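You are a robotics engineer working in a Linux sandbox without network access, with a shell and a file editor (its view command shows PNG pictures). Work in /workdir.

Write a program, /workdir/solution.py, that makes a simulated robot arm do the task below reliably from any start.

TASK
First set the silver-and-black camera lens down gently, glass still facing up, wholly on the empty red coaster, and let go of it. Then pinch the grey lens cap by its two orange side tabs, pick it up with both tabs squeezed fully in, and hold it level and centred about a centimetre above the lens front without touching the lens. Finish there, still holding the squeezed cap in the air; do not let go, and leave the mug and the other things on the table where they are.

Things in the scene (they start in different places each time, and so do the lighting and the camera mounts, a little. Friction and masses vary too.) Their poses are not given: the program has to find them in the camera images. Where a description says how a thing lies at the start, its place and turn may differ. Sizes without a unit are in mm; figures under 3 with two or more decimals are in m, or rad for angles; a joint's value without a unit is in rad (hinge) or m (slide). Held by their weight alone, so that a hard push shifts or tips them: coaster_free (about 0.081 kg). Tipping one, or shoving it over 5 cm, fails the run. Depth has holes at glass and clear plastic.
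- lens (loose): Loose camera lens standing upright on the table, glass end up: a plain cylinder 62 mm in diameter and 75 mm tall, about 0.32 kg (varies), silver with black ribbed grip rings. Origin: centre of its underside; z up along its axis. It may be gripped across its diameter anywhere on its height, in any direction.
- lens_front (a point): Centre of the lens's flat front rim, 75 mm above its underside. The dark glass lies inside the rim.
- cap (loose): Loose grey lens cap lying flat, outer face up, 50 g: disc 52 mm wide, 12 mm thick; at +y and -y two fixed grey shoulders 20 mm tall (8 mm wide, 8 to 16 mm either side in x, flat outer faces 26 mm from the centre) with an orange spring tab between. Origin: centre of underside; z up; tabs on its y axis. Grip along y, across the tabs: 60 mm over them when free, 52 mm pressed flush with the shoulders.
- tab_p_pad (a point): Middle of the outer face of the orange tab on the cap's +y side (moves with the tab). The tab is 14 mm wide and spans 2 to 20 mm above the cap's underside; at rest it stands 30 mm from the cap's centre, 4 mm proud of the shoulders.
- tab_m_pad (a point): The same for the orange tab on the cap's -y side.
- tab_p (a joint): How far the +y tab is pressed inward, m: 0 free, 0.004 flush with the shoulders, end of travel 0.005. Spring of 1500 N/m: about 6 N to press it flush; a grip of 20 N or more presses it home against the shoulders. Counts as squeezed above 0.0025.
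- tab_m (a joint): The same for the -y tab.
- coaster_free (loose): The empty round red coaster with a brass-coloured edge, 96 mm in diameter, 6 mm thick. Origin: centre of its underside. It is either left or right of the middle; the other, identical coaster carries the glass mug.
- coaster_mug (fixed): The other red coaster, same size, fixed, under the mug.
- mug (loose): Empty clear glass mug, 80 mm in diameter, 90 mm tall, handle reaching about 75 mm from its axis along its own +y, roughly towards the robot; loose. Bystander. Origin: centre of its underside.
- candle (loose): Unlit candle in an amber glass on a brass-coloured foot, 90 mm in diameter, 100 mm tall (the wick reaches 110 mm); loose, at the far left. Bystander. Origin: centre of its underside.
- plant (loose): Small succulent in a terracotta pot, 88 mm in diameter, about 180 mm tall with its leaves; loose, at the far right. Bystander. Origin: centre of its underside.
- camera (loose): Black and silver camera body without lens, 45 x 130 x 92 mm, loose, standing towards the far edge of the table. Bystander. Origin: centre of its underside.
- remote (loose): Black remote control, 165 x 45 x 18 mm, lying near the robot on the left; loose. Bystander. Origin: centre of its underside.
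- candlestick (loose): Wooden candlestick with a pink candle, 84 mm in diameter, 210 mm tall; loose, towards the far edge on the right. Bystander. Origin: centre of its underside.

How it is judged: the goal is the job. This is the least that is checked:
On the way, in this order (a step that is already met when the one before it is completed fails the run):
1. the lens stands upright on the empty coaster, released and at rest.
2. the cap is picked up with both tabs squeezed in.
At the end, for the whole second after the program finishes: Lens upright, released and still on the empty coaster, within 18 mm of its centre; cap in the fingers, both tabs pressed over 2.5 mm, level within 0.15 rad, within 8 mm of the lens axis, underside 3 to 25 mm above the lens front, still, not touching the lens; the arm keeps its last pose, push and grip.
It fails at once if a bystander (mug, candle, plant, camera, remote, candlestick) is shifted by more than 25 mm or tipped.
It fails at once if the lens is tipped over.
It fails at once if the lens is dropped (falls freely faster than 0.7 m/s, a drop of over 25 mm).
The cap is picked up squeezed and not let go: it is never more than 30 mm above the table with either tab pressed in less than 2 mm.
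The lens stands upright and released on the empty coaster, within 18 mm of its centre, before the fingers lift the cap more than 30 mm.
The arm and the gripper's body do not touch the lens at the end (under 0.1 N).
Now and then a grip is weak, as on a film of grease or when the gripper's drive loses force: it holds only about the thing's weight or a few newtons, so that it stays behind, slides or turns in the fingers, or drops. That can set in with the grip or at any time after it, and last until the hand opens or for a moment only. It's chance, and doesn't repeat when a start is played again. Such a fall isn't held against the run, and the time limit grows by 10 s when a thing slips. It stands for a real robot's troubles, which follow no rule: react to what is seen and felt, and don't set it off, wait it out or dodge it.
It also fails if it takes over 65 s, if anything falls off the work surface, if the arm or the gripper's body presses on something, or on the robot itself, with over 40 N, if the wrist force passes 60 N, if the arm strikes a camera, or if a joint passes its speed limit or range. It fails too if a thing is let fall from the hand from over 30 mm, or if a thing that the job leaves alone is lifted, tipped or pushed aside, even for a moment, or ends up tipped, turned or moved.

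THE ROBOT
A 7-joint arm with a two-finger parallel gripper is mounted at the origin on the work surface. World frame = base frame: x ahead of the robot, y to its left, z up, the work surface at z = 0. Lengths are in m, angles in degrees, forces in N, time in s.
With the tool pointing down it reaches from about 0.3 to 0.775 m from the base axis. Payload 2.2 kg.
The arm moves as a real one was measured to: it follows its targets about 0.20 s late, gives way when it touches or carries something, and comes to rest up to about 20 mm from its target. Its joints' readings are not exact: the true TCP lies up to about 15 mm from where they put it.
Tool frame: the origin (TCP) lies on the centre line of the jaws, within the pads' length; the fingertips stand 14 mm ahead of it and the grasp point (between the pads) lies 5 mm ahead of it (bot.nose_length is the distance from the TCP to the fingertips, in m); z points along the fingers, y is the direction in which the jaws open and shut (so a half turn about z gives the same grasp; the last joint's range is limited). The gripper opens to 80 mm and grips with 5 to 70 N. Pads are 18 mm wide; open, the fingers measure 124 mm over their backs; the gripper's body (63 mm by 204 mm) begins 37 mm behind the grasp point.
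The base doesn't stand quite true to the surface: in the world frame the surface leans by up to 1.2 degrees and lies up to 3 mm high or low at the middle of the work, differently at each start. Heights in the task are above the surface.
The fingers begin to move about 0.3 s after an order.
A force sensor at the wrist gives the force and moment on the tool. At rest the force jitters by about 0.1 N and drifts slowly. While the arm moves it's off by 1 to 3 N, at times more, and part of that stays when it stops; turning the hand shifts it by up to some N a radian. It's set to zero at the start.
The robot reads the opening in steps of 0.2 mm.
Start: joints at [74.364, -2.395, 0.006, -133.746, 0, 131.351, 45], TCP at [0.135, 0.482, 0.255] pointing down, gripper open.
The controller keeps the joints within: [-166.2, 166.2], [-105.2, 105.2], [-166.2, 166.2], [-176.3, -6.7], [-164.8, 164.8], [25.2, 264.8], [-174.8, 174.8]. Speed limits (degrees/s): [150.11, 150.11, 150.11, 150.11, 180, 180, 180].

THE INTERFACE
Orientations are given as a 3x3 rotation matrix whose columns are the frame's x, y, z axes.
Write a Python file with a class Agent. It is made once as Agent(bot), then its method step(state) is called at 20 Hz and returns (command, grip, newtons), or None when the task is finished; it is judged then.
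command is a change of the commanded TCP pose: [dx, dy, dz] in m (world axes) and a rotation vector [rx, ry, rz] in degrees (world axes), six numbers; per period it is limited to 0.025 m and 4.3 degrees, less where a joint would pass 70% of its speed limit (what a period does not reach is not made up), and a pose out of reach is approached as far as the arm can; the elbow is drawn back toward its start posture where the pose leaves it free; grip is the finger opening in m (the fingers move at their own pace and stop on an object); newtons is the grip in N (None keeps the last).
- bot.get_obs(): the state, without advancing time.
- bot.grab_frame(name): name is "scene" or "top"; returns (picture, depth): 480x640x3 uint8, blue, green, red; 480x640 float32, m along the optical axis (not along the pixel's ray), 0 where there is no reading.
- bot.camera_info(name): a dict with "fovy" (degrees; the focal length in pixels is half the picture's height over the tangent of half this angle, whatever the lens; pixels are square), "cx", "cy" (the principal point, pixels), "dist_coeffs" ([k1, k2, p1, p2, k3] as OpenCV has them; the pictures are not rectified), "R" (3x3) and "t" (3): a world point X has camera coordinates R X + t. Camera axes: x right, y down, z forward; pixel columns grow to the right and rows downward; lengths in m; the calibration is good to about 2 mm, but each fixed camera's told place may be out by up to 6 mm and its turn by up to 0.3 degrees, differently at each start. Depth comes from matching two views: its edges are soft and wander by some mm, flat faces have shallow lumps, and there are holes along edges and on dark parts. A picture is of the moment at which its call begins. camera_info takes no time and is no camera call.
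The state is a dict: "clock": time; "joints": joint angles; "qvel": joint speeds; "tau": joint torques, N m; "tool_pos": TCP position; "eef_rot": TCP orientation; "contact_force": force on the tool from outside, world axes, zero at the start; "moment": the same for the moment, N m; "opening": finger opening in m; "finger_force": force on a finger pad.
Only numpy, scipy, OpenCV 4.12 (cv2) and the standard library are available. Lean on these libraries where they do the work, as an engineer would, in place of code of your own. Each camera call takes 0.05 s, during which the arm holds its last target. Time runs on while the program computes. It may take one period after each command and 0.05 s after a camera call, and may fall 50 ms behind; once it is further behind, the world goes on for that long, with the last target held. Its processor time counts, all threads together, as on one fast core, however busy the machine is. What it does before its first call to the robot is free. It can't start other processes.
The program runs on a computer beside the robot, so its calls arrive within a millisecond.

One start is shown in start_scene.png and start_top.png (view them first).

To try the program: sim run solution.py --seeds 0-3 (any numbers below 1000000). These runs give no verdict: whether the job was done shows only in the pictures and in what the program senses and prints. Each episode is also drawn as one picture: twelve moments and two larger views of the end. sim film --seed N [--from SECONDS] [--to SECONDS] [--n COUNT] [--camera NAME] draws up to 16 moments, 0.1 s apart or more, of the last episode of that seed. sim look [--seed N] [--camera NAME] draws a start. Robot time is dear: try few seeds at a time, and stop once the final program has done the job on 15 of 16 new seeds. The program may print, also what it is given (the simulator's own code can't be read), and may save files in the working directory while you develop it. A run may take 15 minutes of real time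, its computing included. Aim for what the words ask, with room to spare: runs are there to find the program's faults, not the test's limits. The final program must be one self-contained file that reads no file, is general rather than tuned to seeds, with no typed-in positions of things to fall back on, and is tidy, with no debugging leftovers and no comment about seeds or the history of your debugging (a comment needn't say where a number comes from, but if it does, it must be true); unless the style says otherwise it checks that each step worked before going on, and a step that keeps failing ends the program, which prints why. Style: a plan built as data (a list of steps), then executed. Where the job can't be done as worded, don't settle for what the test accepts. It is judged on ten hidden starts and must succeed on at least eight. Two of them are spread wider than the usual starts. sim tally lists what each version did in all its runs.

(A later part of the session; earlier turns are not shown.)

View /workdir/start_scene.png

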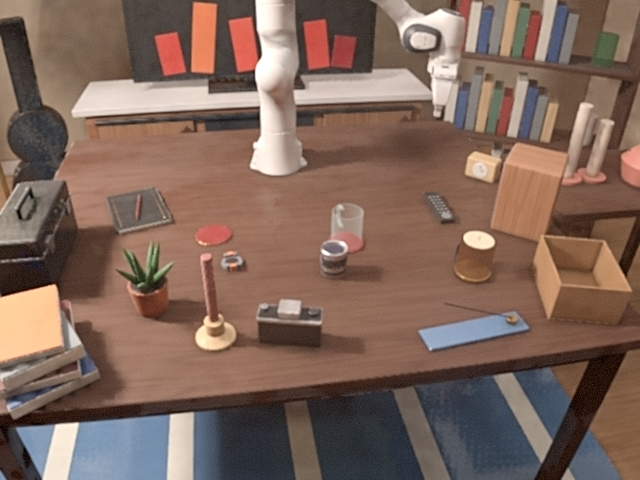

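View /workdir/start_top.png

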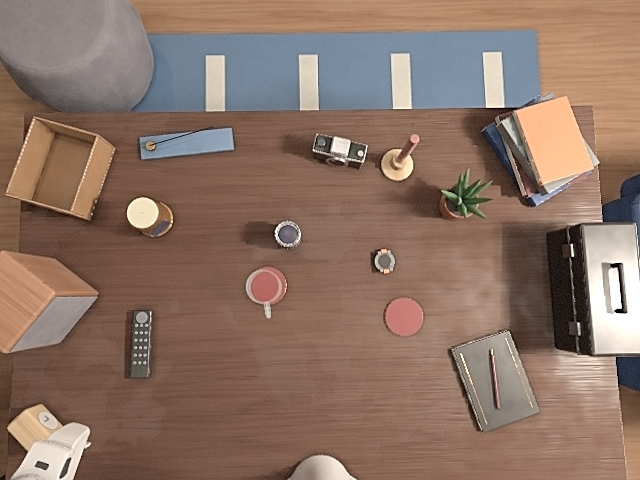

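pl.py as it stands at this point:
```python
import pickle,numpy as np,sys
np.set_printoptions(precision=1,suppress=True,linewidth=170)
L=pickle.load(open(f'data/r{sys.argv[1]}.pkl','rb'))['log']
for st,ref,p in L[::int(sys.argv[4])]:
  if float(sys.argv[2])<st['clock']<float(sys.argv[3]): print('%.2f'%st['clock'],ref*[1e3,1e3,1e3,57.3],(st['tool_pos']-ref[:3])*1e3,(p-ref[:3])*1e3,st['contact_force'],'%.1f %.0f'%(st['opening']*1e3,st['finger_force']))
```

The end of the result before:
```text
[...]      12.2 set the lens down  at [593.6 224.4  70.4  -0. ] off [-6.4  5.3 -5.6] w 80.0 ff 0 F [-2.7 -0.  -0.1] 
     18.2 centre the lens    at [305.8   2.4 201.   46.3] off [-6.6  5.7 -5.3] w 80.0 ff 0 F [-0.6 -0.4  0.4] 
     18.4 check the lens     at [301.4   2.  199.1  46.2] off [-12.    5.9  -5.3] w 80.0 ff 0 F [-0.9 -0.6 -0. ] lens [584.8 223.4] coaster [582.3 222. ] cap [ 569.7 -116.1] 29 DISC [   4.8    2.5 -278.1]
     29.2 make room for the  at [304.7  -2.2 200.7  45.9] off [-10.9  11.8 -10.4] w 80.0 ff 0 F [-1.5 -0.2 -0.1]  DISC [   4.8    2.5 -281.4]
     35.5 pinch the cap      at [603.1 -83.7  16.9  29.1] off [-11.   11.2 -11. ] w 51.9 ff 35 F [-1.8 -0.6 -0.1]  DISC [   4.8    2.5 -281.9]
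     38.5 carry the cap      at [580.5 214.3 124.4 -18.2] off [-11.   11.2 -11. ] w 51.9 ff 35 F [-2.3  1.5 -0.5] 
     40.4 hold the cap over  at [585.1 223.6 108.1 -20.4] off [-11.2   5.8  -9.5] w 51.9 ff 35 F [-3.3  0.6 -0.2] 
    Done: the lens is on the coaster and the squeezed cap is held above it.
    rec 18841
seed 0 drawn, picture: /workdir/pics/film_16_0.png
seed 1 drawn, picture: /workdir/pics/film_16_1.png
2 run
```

```bash
cd /workdir; cat > wd.py <<'E'
import pickle,numpy as np,cv2,sys,solution as S
np.set_printoptions(precision=1,suppress=True,linewidth=170)
class B:
    def __init__(s,i): s.i=i
    def camera_info(s,n): return s.i[n]
T=[];fc=S.fit_circle
def f2(cam,im,place,c,r):
    global LAST
    o=fc(cam,im,place,c,r);LAST=(place,c,o);return o
S.fit_circle=f2
for n in sys.argv[1:]:
    r=pickle.load(open(f'data/r{n}.pkl','rb'));c=S.Camera(B(r['info']),'top')
    for name,st,im,cl in r['frames']:
        if st['tool_pos'][0]<.34: continue
        c.grab=lambda k:(im.astype('f4'),cl.astype('f4'))
        try: e=S.find_wrist(c,st,np.array(S.DISC_CENTRE))*1e3
        except S.StepFailed as x: e=x
        place,c0,(c1,fo)=LAST;print(n,st['tool_pos']*1e3,e,round(fo,2),(c1-c0)*1e3)
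        g=np.dstack(np.meshgrid(*[np.linspace(-.06,.06,240)]*2))+c1
        v=c.sample(im,place(g));cv2.circle(v,(120,120),68,(0,255,0));T.append(v)
while len(T)%6:T.append(T[0]*0)
cv2.imwrite('a.png',np.vstack([np.hstack(T[i:i+6]) for i in range(0,len(T),6)]))
E
python3 wd.py 3735 18841
```

View /workdir/a.png

```bash
cd /workdir; python3 pl.py 18841 2.8 16 3;python3 pl.py 18841 31 42 3
```

```text
3735 [526.3 124.1 131.4] [ 3.1 -0.7 -3.5] 1.0 [1.7 1.1]
3735 [ 515.8 -332.4  103.7] cannot make out the disc on the wrist 0.46 [ 1.6 -3.8]
3735 [ 523.8 -334.8  134.8] cannot make out the disc on the wrist 0.5 [ 0.7 -1.6]
3735 [ 524.2 -334.5  134.7] cannot make out the disc on the wrist 0.56 [-7.6 -0.3]
3735 [ 524.2 -334.5  134.7] cannot make out the disc on the wrist 0.46 [ 0.7 -4.7]
18841 [569.8  53.6 124.2] [-6.4  6.1 -6. ] 1.0 [1.1 0.3]
18841 [594.6 216.  105.6] [-6.3  5.3 -5.6] 1.0 [-0.4  0.2]
18841 [596.8 215.4  81.8] [-6.6  5.7 -5.3] 1.0 [0.1 0.6]
18841 [ 584.5 -121.3   64.7] [-6.8  8.3 -7.1] 1.0 [ 1.  -0.5]
18841 [614.7 -95.   69.1] [-6.7  8.1 -7.3] 1.0 [ 0.9 -0. ]
18841 [595.2 210.2 132.6] [-5.9  5.  -5.8] 1.0 [0.9 0.4]
```

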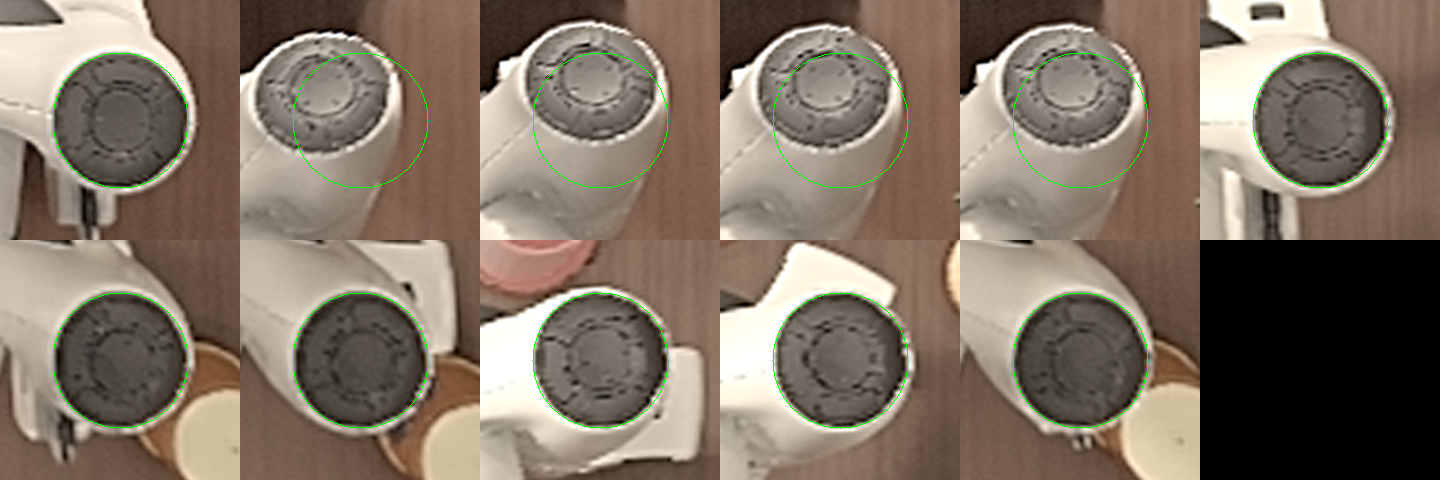

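```text
2.92 [569.6  49.9 126.7   0. ] [-16.    6.9   3.9] [ 5.1  2.4 -2. ] [-2.9 -0.9 -0.1] 80.0 0
3.07 [569.6  49.9 126.7   0. ] [-5.8  0.1 -0.1] [ 6.8  3.5 -1.6] [-2.7 -0.6 -0.3] 80.0 0
3.22 [569.6  49.9 126.7   0. ] [-0.9  0.7 -2.1] [1.4 2.6 3.9] [-2.   0.1 -0.5] 80.0 0
3.37 [569.6  49.9 126.7   0. ] [ 0.3  3.3 -2.2] [-2.   1.4  4.7] [-3.   0.1 -0.2] 80.0 0
3.62 [570.8  48.7 122.3   0. ] [-1.1  4.6  1.8] [ 8.   0.  -0.5] [-2.4  0.1 -0.3] 80.0 0
3.77 [574.7  45.  109.    0. ] [-5.   7.4 14.6] [ 8.6  0.7 -0.2] [-2.6  0.4 -0.2] 80.0 0
3.92 [576.   43.8 104.6   0. ] [-4.5  6.7 14.5] [ 8.7 -0.3 -0.7] [-3.6  0.6 -0.5] 80.0 0
4.07 [576.   43.8 104.6   0. ] [-2.4  3.1  4.9] [ 9.7 -2.2 -2.7] [-2.4  0.7 -0. ] 80.0 0
4.22 [576.   43.8 104.6   0. ] [-0.7  0.2 -1.3] [ 4.6 -1.7  4. ] [-2.4 -0.4 -0.2] 80.0 0
4.37 [576.   43.8 100.6   0. ] [ 0.1 -0.6  1.7] [ 6.5 -0.4 -0.6] [-2.4 -0.1  0.5] 80.0 0
4.52 [576.   43.8  94.6   0. ] [0.5 0.9 7.5] [ 6.6 -1.1  0. ] [-2.1  0.3  0.4] 80.0 0
4.67 [576.   43.8  88.6   0. ] [ 0.8  2.2 11.2] [ 6.6 -1.9 -0.8] [-2.3 -0.3 -0.1] 80.0 0
4.82 [576.   43.8  82.6   0. ] [ 0.7  1.  11.7] [ 7.6 -1.9 -1.4] [-2.6  0.2 -0. ] 80.0 0
4.97 [576.   43.8  76.6   0. ] [ 0.2 -0.1 10.5] [ 8.8 -1.6 -1.4] [-2.8 -0.8  0.2] 80.0 0
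5.12 [576.   43.8  70.6   0. ] [-0.4 -0.1  9.6] [ 8.9 -1.5 -1.2] [-2.6 -0.1  0. ] 80.0 0
5.27 [576.   43.8  64.6   0. ] [-0.5  0.3  9.7] [ 9.1 -1.7 -1.1] [-2.4  0.2 -0.5] 80.0 0
5.42 [576.   43.8  64.6   0. ] [-0.3  0.4  4.3] [ 9.1 -2.  -1.3] [-2.6 -0.1 -0.6] 80.0 0
5.57 [576.   43.8  64.6   0. ] [-0.1 -0.2  0.4] [ 8.1 -1.7 -0.5] [-1.8  0.4  0.3] 80.0 0
5.72 [576.   43.8  64.6   0. ] [ 0.2 -0.1 -0.5] [ 6.9 -1.7  0.6] [-2.9  0.1 -0. ] 80.0 0
5.87 [576.   43.8  64.6   0. ] [ 0.2  0.2 -0.7] [ 6.9 -1.7  0.6] [-2.4  0.1  0.2] 80.0 0
6.02 [576.   43.8  64.6   0. ] [ 0.1  0.2 -0.9] [ 6.9 -1.7  0.6] [-2.7  0.2 -0. ] 77.8 0
6.17 [576.   43.8  64.6   0. ] [ 0.2 -0.5 -0.9] [ 6.9 -1.7  0.6] [-2.6 -2.5  0.7] 64.3 1
6.32 [576.3  42.2  64.6  -0.1] [ 0.  0. -1.] [ 7.7 -2.   0.1] [-5.  -0.7  3.2] 61.0 35
6.47 [576.3  42.2  76.6  -0.1] [  0.   -0.1 -12.9] [-1.1 -2.9  5.8] [-4.9  0.2  1.3] 61.0 35
6.62 [576.3  42.2  93.7  -0.1] [ -0.1  -0.3 -29.4] [-1.1 -2.7  6.2] [-2.9  0.2 -5. ] 61.0 35
6.77 [576.3  42.2 105.6  -0.1] [ -0.   -0.2 -34. ] [-1.2 -2.7  8. ] [-3.  -0.4 -4.7] 61.0 35
6.92 [576.3  42.2 106.6  -0.1] [  1.7   0.6 -18.6] [-1.9 -3.1 12.1] [-4.1  0.9 -4.4] 61.0 35
7.07 [576.3  42.2 106.6  -0.1] [ 2.9  0.7 -4.3] [-2.4 -3.4 12.5] [-2.  -0.3 -3.4] 61.0 35
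7.22 [576.4  43.1 106.6  -0.1] [ 1.3 -0.9  0.9] [ 2.6 -2.5  5.4] [-2.6  0.3 -3.7] 61.0 35
7.37 [577.6  55.1 106.6  -0.1] [ -2.5 -13.4  -0.7] [ 5.3 -1.8  6.3] [-3.7 -0.6 -4. ] 61.0 35
7.52 [580.   78.  106.7  -0.1] [ -5.6 -32.   -1.6] [ 5.4 -1.9  6.4] [-3.1 -0.9 -3.9] 61.0 35
7.67 [583.1 107.7 106.8  -0.1] [ -7.7 -46.9  -1.2] [ 5.5 -1.7  6.4] [-3.2 -3.1 -4.2] 61.0 35
7.82 [586.5 140.2 106.8  -0.1] [ -8.9 -53.2  -0.3] [ 5.6 -1.6  6.4] [-4.2 -0.1 -1.7] 61.0 35
7.97 [589.8 171.2 106.9  -0. ] [ -9.7 -51.    0.3] [ 5.7 -1.6  6.4] [-2.   1.  -3.6] 61.0 35
8.12 [592.5 196.9 106.9  -0. ] [-10.  -43.1   0.6] [ 5.9 -1.6  6.4] [-2.2  1.1 -3.8] 61.0 35
8.27 [594.2 213.  107.   -0. ] [ -9.  -30.1   0.4] [ 6.4 -1.7  6.4] [-3.2  0.7 -4. ] 61.0 35
8.42 [594.6 216.4 107.    0. ] [ -6.6 -12.3  -0.1] [ 8.  -1.8  6.5] [-2.3  0.9 -2.8] 61.0 35
8.57 [594.6 216.4 107.    0. ] [-3.6 -2.1 -1. ] [ 9.3 -0.9  7. ] [-2.9  1.1 -4.4] 61.0 35
8.72 [594.6 216.4 107.    0. ] [-0.7 -0.7 -1.6] [ 6.8 -1.7  8.8] [-2.7  0.1 -4.4] 61.0 35
8.97 [594.5 217.3 107.    0. ] [ 0.2 -1.2 -1.3] [ 6.7 -1.5 11. ] [-2.7 -0.1 -4. ] 61.0 35
9.12 [594.5 217.3 101.7   0. ] [ 0.2 -1.2  4. ] [10.9  0.2  7. ] [-2.8  0.1 -3.9] 61.0 35
9.27 [594.5 217.3  96.5   0. ] [ 0.1 -1.2  8.3] [10.8  0.7  7.1] [-2.7  0.3 -3.8] 61.0 35
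9.42 [594.5 217.3  91.2   0. ] [-0.2 -1.4  9.6] [10.9  1.2  6.6] [-2.9  0.4 -4.1] 61.0 35
9.57 [594.5 217.3  86.    0. ] [-0.4 -1.5  8.9] [11.   1.7  6.6] [-2.6  0.5 -3.5] 61.0 35
9.72 [594.5 217.3  80.7   0. ] [-0.3 -1.5  8.1] [11.   2.2  6.9] [-2.5 -0.2 -3.8] 61.0 35
9.87 [594.5 217.3  80.6   0. ] [-0.  -1.5  2.9] [10.7  2.7  7.5] [-2.2 -0.  -3.9] 61.0 35
10.02 [594.5 217.3  80.6   0. ] [ 0.2 -1.4 -0.2] [9.8 2.9 7.7] [-2.6  0.3 -4.5] 61.0 35
10.17 [594.5 217.3  78.4   0. ] [ 0.6 -1.2  1.8] [9.7 3.5 7.2] [-2.6  0.2 -3.7] 61.0 35
10.32 [594.5 217.3  76.1   0. ] [ 0.7 -1.   3.9] [9.5 3.8 7.1] [-2.3 -0.3 -3.8] 61.0 35
10.47 [594.5 217.3  73.9   0. ] [ 0.6 -0.6  4.8] [9.8 4.2 6.6] [-2.5 -0.1 -3.8] 61.0 35
10.62 [594.5 217.3  71.6   0. ] [ 0.3 -0.4  4.4] [9.9 4.4 6.4] [-2.1  0.1 -4.3] 61.0 35
10.77 [594.5 217.3  69.4   0. ] [-0.1 -0.4  3.7] [10.   4.5  6.5] [-2.9  0.2 -4.3] 61.0 35
10.92 [594.5 217.3  67.1   0. ] [-0.1 -0.3  3.4] [10.1  4.6  6.7] [-2.4  0.3 -3.8] 61.0 35
11.07 [594.5 217.3  64.9   0. ] [ 0.4 -0.1  5.3] [9.9 4.6 5.9] [-2.8 -0.1 -3. ] 61.0 35
11.22 [595.1 217.3  70.1  -0. ] [0. 0. 0.] [9.8 4.6 5.7] [-3.3 -0.1 -0.2] 61.0 35
11.37 [595.1 217.3  70.1  -0. ] [0.4 0.1 0.1] [9.8 4.6 5.7] [-2.6  0.  -3.5] 61.0 35
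11.52 [595.1 217.3  70.1  -0. ] [0.4 0.2 0.1] [9.8 4.6 5.7] [-2.8 -0.2 -3.3] 61.0 35
11.67 [595.1 217.3  70.1  -0. ] [0.4 0.2 0.1] [9.8 4.6 5.7] [-2.8 -0.3 -3.6] 61.0 35
11.82 [595.1 217.3  70.1  -0. ] [0.6 0.3 0.3] [9.8 4.6 5.8] [-3.  -0.1 -0.2] 63.3 0
11.97 [595.1 217.3  70.1  -0. ] [3.6 1.4 2.9] [9.9 4.6 5.8] [-2.1 -0.6  0.3] 76.5 0
12.12 [595.1 217.3  70.1  -0. ] [4.8 1.8 3.9] [9.9 4.6 5.8] [-2.6  0.1  0. ] 79.8 0
12.27 [595.1 217.3  77.6  -0. ] [ 4.8  1.8 -3.6] [-2.9 -0.1 10.1] [-2.6  0.  -0.2] 80.0 0
12.42 [595.1 217.3  81.6   0.2] [ 3.8  1.4 -6.6] [-3.1 -0.9  9. ] [-2.9 -0.4  0.2] 80.0 0
12.57 [595.2 217.3  81.6   3.2] [ 3.2  1.3 -1.1] [-4.3 -2.5  9.7] [-2.3  0.1  0.6] 80.0 0
12.72 [595.2 217.3  81.6   9.3] [1.9 1.1 2.5] [-2.  -1.8  5.5] [-3.  -0.8  1.2] 80.0 0
12.87 [595.2 217.4  81.6  17.8] [0.  2.3 2.5] [ 1.7 -1.3  2.4] [-1.8 -0.2 -0.4] 80.0 0
13.02 [595.3 217.4  81.6  28. ] [-0.6  2.8  2.3] [ 3.7 -1.3  2. ] [-2.7 -0.7  0.2] 80.0 0
13.17 [595.3 217.4  81.6  39.2] [-0.4  1.6  2.1] [ 3.8 -1.5  1.7] [-1.9  0.8  1.3] 80.0 0
13.32 [595.4 217.4  81.6  50.7] [-0.2  0.2  1.6] [ 3.8 -1.4  1.4] [-0.4  0.8 -0.3] 80.0 0
13.47 [595.4 217.4  81.6  61.9] [-0.5 -0.2  1.2] [ 3.9 -1.3  1.2] [-1.6 -1.7  0.4] 80.0 0
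13.62 [595.5 217.5  81.6  72.1] [-0.9 -0.1  1. ] [ 4.1 -1.3  1. ] [-1.  -0.8 -0.1] 80.0 0
13.77 [595.5 217.5  81.6  80.6] [-1.3 -0.2  0.8] [ 4.4 -1.2  0.8] [ 0.6 -0.4  0.1] 80.0 0
13.92 [595.5 217.5  81.6  86.7] [-1.5 -0.5  0.7] [ 4.9 -1.1  0.6] [-0.2 -0.2  0.5] 80.0 0
14.07 [595.5 217.5  81.6  89.7] [-1.3 -0.6  0.6] [ 5.3 -0.8  0.4] [ 0.2 -0.5  0.3] 80.0 0
14.22 [595.5 217.5  81.6  90. ] [-0.7 -0.5  0.5] [ 5.5 -0.6  0.2] [ 0.2 -0.1  0.3] 80.0 0
14.37 [595.5 217.5  81.6  90. ] [-0.3 -0.4  0.3] [ 5.3 -0.7  0.4] [0.3 0.3 0.1] 80.0 0
14.52 [595.5 217.5  81.6  90. ] [-0.3 -0.4  0.3] [ 5.3 -0.7  0.4] [ 0.3  0.6 -0.2] 80.0 0
14.67 [595.5 217.5  81.6  90. ] [ 0.1 -1.   0.3] [ 5.3 -0.7  0.4] [ 1.6  0.6 -0.1] 73.8 0
14.82 [595.5 217.5  81.6  90. ] [ 1.  -2.3  0.1] [ 5.3 -0.7  0.4] [-0.8 -0.5  2.5] 61.6 10
15.07 [596.8 215.4  81.8  90.2] [ 0.2  0.2 -0.1] [ 5.3 -0.7  0.4] [0.2 0.1 1.2] 61.6 13
15.22 [596.8 215.4  81.8  90.2] [ 0.4  0.1 -0.2] [ 5.3 -0.7  0.4] [-0.6  1.   0.9] 61.6 13
15.37 [596.8 215.4  81.8  90.2] [ 0.4 -0.2 -0.6] [ 5.3 -0.7  0.4] [ 0.9  0.3 -0.1] 63.8 0
15.52 [596.8 215.4  81.8  90.2] [ 0.6 -1.5 -1.1] [ 5.3 -0.8  0.4] [ 0.6  0.6 -0.1] 77.0 0
15.67 [596.8 215.4  81.8  90.2] [ 0.7 -2.  -1.5] [ 5.3 -0.8  0.4] [ 0.4  0.4 -0.4] 79.8 0
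15.82 [596.8 215.4  91.8  90.2] [  0.7  -1.8 -11.7] [-3.5 -1.6  6.9] [ 0.7  0.3 -0.4] 80.0 0
15.97 [596.8 215.4 112.   90.2] [  0.7   0.2 -29.2] [-3.4 -1.9  6.6] [ 0.3  0.1 -0.3] 80.0 0
31.07 [612.9 -95.1  71.   29.2] [-1.5  1.6 -4.4] [ 1.1 -3.3  5.3] [-1.2 -0.4 -0.3] 80.0 0
31.22 [612.9 -95.1  71.   29.2] [ 1.7  0.3 -3.1] [ 0.2 -3.   5. ] [-1.8 -0.3  0.5] 80.0 0
31.47 [612.9 -95.   66.6  29.2] [1.9 0.  2.9] [ 5.5 -4.  -1.1] [-1.7 -0.4 -0. ] 80.0 0
31.62 [613.  -94.7  53.4  29.2] [ 1.7 -0.3 16. ] [ 9.4 -4.5 -0.9] [-1.5 -0.3 -0. ] 80.0 0
31.77 [613.  -94.6  49.   29.2] [ 0.5 -0.2 14.8] [ 9.3 -4.5 -1.5] [-1.3 -1.   0.8] 80.0 0
31.92 [613.  -94.6  49.   29.2] [-0.4 -0.1  4.3] [ 9.6 -4.4 -3.2] [-1.3 -0.5 -0.2] 80.0 0
32.07 [613.  -94.6  49.   29.2] [-0.2 -0.1 -1.9] [ 4.  -3.4  4.8] [-1.4 -0.4 -0.7] 80.0 0
32.22 [613.  -94.6  49.   29.2] [ 0.3 -0.2 -2.3] [ 0.7 -2.8  6.1] [-1.8 -0.7  0.1] 80.0 0
32.37 [613.  -94.6  46.8  29.2] [ 0.7 -0.3  0.8] [ 4.4 -3.3 -0.1] [-1.5 -0.2 -0.1] 80.0 0
32.52 [613.  -94.6  43.5  29.2] [ 0.9 -0.3  4.4] [ 4.9 -3.3  0.1] [-1.7 -0.4  0.2] 80.0 0
32.67 [613.  -94.6  40.2  29.2] [ 0.8 -0.3  7. ] [ 6.9 -3.5 -0.9] [-1.6 -0.5  0.2] 80.0 0
32.82 [613.  -94.6  36.9  29.2] [ 0.4 -0.3  7.5] [ 8.4 -3.7 -1.8] [-1.3 -0.1  0.1] 80.0 0
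32.97 [613.  -94.6  33.6  29.2] [-0.3 -0.2  6.3] [ 8.6 -3.6 -1.9] [-2.1 -0.4  0.8] 80.0 0
33.12 [613.  -94.6  30.3  29.2] [-0.5 -0.1  5.4] [ 8.9 -3.6 -1.7] [-2.3 -0.5  0. ] 80.0 0
33.27 [613.  -94.6  27.   29.2] [-0.3 -0.1  5.4] [ 8.9 -3.5 -1.7] [-0.9 -0.6  0.6] 80.0 0
33.42 [613.  -94.6  23.7  29.2] [-0.1 -0.2  5.7] [ 8.9 -3.4 -1.8] [-1.8 -0.4 -0.1] 80.0 0
33.57 [613.  -94.6  20.4  29.2] [-0.  -0.2  5.9] [ 8.9 -3.3 -2. ] [-2.1  0.2  0. ] 80.0 0
33.72 [613.  -94.6  17.1  29.2] [-0.1 -0.2  5.8] [ 8.9 -3.3 -2.1] [-1.5 -0.2  0.4] 80.0 0
33.87 [613.1 -94.7  22.3  29.1] [ 0.  -0.1 -0.8] [-1.  -1.7  5.2] [-3.7  0.7  3.8] 80.0 2
34.02 [613.  -94.6  24.6  29.2] [ 0.2 -0.2 -2.8] [-1.  -1.8  5. ] [-1.2 -0.5  0.2] 80.0 0
34.17 [613.  -94.6  24.6  29.2] [ 0.4 -0.3 -2.5] [-1.3 -1.7  5.9] [-1.5 -0.4 -0. ] 80.0 0
34.32 [613.  -94.6  24.6  29.2] [ 0.6 -0.3 -2.1] [-1.5 -1.5  6.8] [-1.7 -0.8  0.1] 80.0 0
34.47 [613.  -94.6  24.6  29.2] [ 1.  -0.4 -1.2] [-2.  -1.4  7.1] [-1.8 -0.7  0.1] 80.0 0
34.62 [613.  -94.6  24.6  29.2] [ 1.1 -0.4 -0.4] [-2.4 -1.2  7.1] [-1.7 -0.3  0.5] 80.0 0
34.77 [613.  -94.6  24.6  29.2] [ 1.1 -0.4 -0.2] [-2.2 -1.2  7. ] [-1.6 -0.4  0. ] 80.0 0
34.92 [613.  -94.6  24.6  29.2] [ 1.1 -0.4 -0.2] [-2.2 -1.2  7. ] [-1.6 -0.6  0.2] 80.0 0
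35.07 [613.  -94.6  24.6  29.2] [ 1.1 -0.4 -0.2] [-2.2 -1.2  7. ] [-1.5 -0.5  0.2] 80.0 0
35.22 [613.  -94.6  24.6  29.2] [ 1.1 -0.4 -0.2] [-2.2 -1.2  7. ] [-1.7 -0.6  0.1] 69.1 0
35.37 [613.  -94.6  24.6  29.2] [ 1.1 -0.4 -0.2] [-2.2 -1.2  7. ] [-1.5 -0.3  0.5] 54.4 5
35.52 [614.2 -94.9  25.2  29.1] [ 0.   0.  -0.7] [ 3.9 -1.9  4.5] [-1.8 -0.6 -0.1] 51.9 35
35.67 [614.2 -94.9  33.3  29.1] [-0.  -0.  -8.8] [-2.3 -1.   7. ] [-1.4 -0.4 -0. ] 51.9 35
35.82 [614.2 -94.9  44.1  29.1] [ -0.1   0.  -17.8] [-2.2 -1.   7.2] [-1.4 -0.7 -0.9] 51.9 35
35.97 [614.2 -94.9  49.5  29.1] [  1.2  -0.2 -15.1] [-2.7 -0.9  8. ] [-2.3 -0.2  0.2] 51.9 35
36.12 [614.2 -94.9  60.5  29.1] [  2.9  -0.4 -15.3] [-3.6 -0.7  8.3] [-2.4 -1.  -0.4] 51.9 35
36.27 [614.2 -94.9  85.7  29.1] [  2.5  -0.4 -32.1] [-3.6 -0.8  7.7] [-2.5 -0.3 -0.6] 51.9 35
36.42 [614.2 -94.9 112.9  29.1] [  2.8  -0.4 -45. ] [-3.8 -0.8  7.7] [-0.5 -2.2 -1.7] 51.9 35
36.57 [614.2 -94.9 130.1  29.1] [  4.5  -0.6 -36.7] [-4.3 -0.7  7.8] [-1.9  0.1 -0.9] 51.9 35
36.72 [614.  -92.3 131.5  28.6] [  5.2  -3.2 -10.6] [-3.5  0.1  6.2] [-0.6 -0.4  0.4] 51.9 35
36.87 [613.2 -79.6 131.5  26.6] [  4.1 -15.5   3.7] [-4.2 -0.3  4.9] [-1.3 -0.9  0.7] 51.9 35
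37.02 [612.  -58.1 131.6  23.1] [  0.7 -31.7   2.5] [-3.6 -0.4  5. ] [-2.2 -1.6  0.9] 51.9 35
37.17 [610.3 -29.6 131.8  18.5] [  0.4 -44.4  -1.7] [-3.5 -0.4  5.2] [-1.5  0.  -0.3] 51.9 35
37.32 [608.3   3.7 132.   13.2] [  2.3 -51.1  -3.3] [-3.6 -0.7  5.4] [-1.9  0.5 -1. ] 51.9 35
37.47 [606.1  40.  132.1   7.3] [  3.4 -54.   -2.9] [-3.6 -1.   5.5] [-1.3 -0.1  0.5] 51.9 35
37.62 [603.9  77.3 132.3   1.3] [  3.2 -54.8  -2.1] [-3.7 -1.4  5.5] [-1.6  1.7  1.4] 51.9 35
37.77 [601.7 113.6 132.5  -4.5] [  2.3 -53.5  -1.4] [ 0.9 -1.3  4.1] [-1.7  0.2 -1.3] 51.9 35
37.92 [599.7 146.9 132.7  -9.9] [ -0.4 -49.9  -1.4] [ 2.5 -1.2  1.8] [-3.   0.1 -0.3] 51.9 35
38.07 [598.  175.4 132.8 -14.5] [ -2.1 -44.    0.2] [ 2.6 -1.3  1.8] [-5.2  1.7 -1.6] 51.9 35
38.22 [596.7 196.9 132.9 -17.9] [ -3.1 -35.4   1.1] [ 2.9 -1.4  1.7] [-2.1  0.4 -1.4] 51.9 35
38.37 [596.  209.6 133.  -20. ] [ -4.  -23.5   1. ] [ 3.6 -1.7  1.5] [-2.6  0.1  1.3] 51.9 35
38.52 [595.8 212.2 133.  -20.4] [-4.3 -9.2  0.6] [ 5.2 -2.   1.4] [-2.3  1.5 -0.5] 51.9 35
38.67 [595.8 212.2 133.  -20.4] [-3.1 -1.7 -0. ] [ 6.4 -1.2  1.4] [-3.3  1.4 -0.2] 51.9 35
38.82 [595.8 212.3 132.7 -20.4] [-0.6 -2.2 -0.1] [ 5.6 -0.5  1.6] [-2.6  0.2  0.3] 51.9 35
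39.17 [595.8 213.4 129.3 -20.4] [ 0.3 -4.1  3.1] [7.4 2.2 0.7] [-3.3  0.7 -0.3] 51.9 35
39.32 [595.9 215.2 123.8 -20.4] [ 0.2 -5.7  7.8] [7.3 3.  0.8] [-3.5  0.9 -0.3] 51.9 35
39.47 [596.  216.9 118.8 -20.4] [-0.2 -6.1  9.7] [7.4 3.9 0.3] [-3.3  1.4 -0.1] 51.9 35
39.62 [596.  217.6 116.6 -20.4] [-0.5 -4.3  6.2] [ 7.5  4.7 -0. ] [-2.7 -0.1 -0.2] 51.9 35
39.77 [596.  217.6 116.6 -20.4] [-0.5 -1.9  0.9] [7.7 4.9 0.4] [-2.8  1.   0.2] 51.9 35
39.92 [596.  217.6 116.6 -20.4] [-0.  -0.7 -1.2] [5.  3.8 3.3] [-3.3  0.4 -0.3] 51.9 35
40.07 [596.  217.6 116.6 -20.4] [ 0.4 -0.3 -0.9] [2.  2.6 5.3] [-3.1  0.4 -0.3] 51.9 35
40.22 [596.  217.6 116.6 -20.4] [ 0.4  0.  -0.8] [2.1 2.5 5. ] [-3.1  0.8 -0.1] 51.9 35
40.37 [596.  217.6 116.6 -20.4] [ 0.3  0.2 -0.9] [2.1 2.5 5. ] [-3.3  0.4 -0.2] 51.9 35
```

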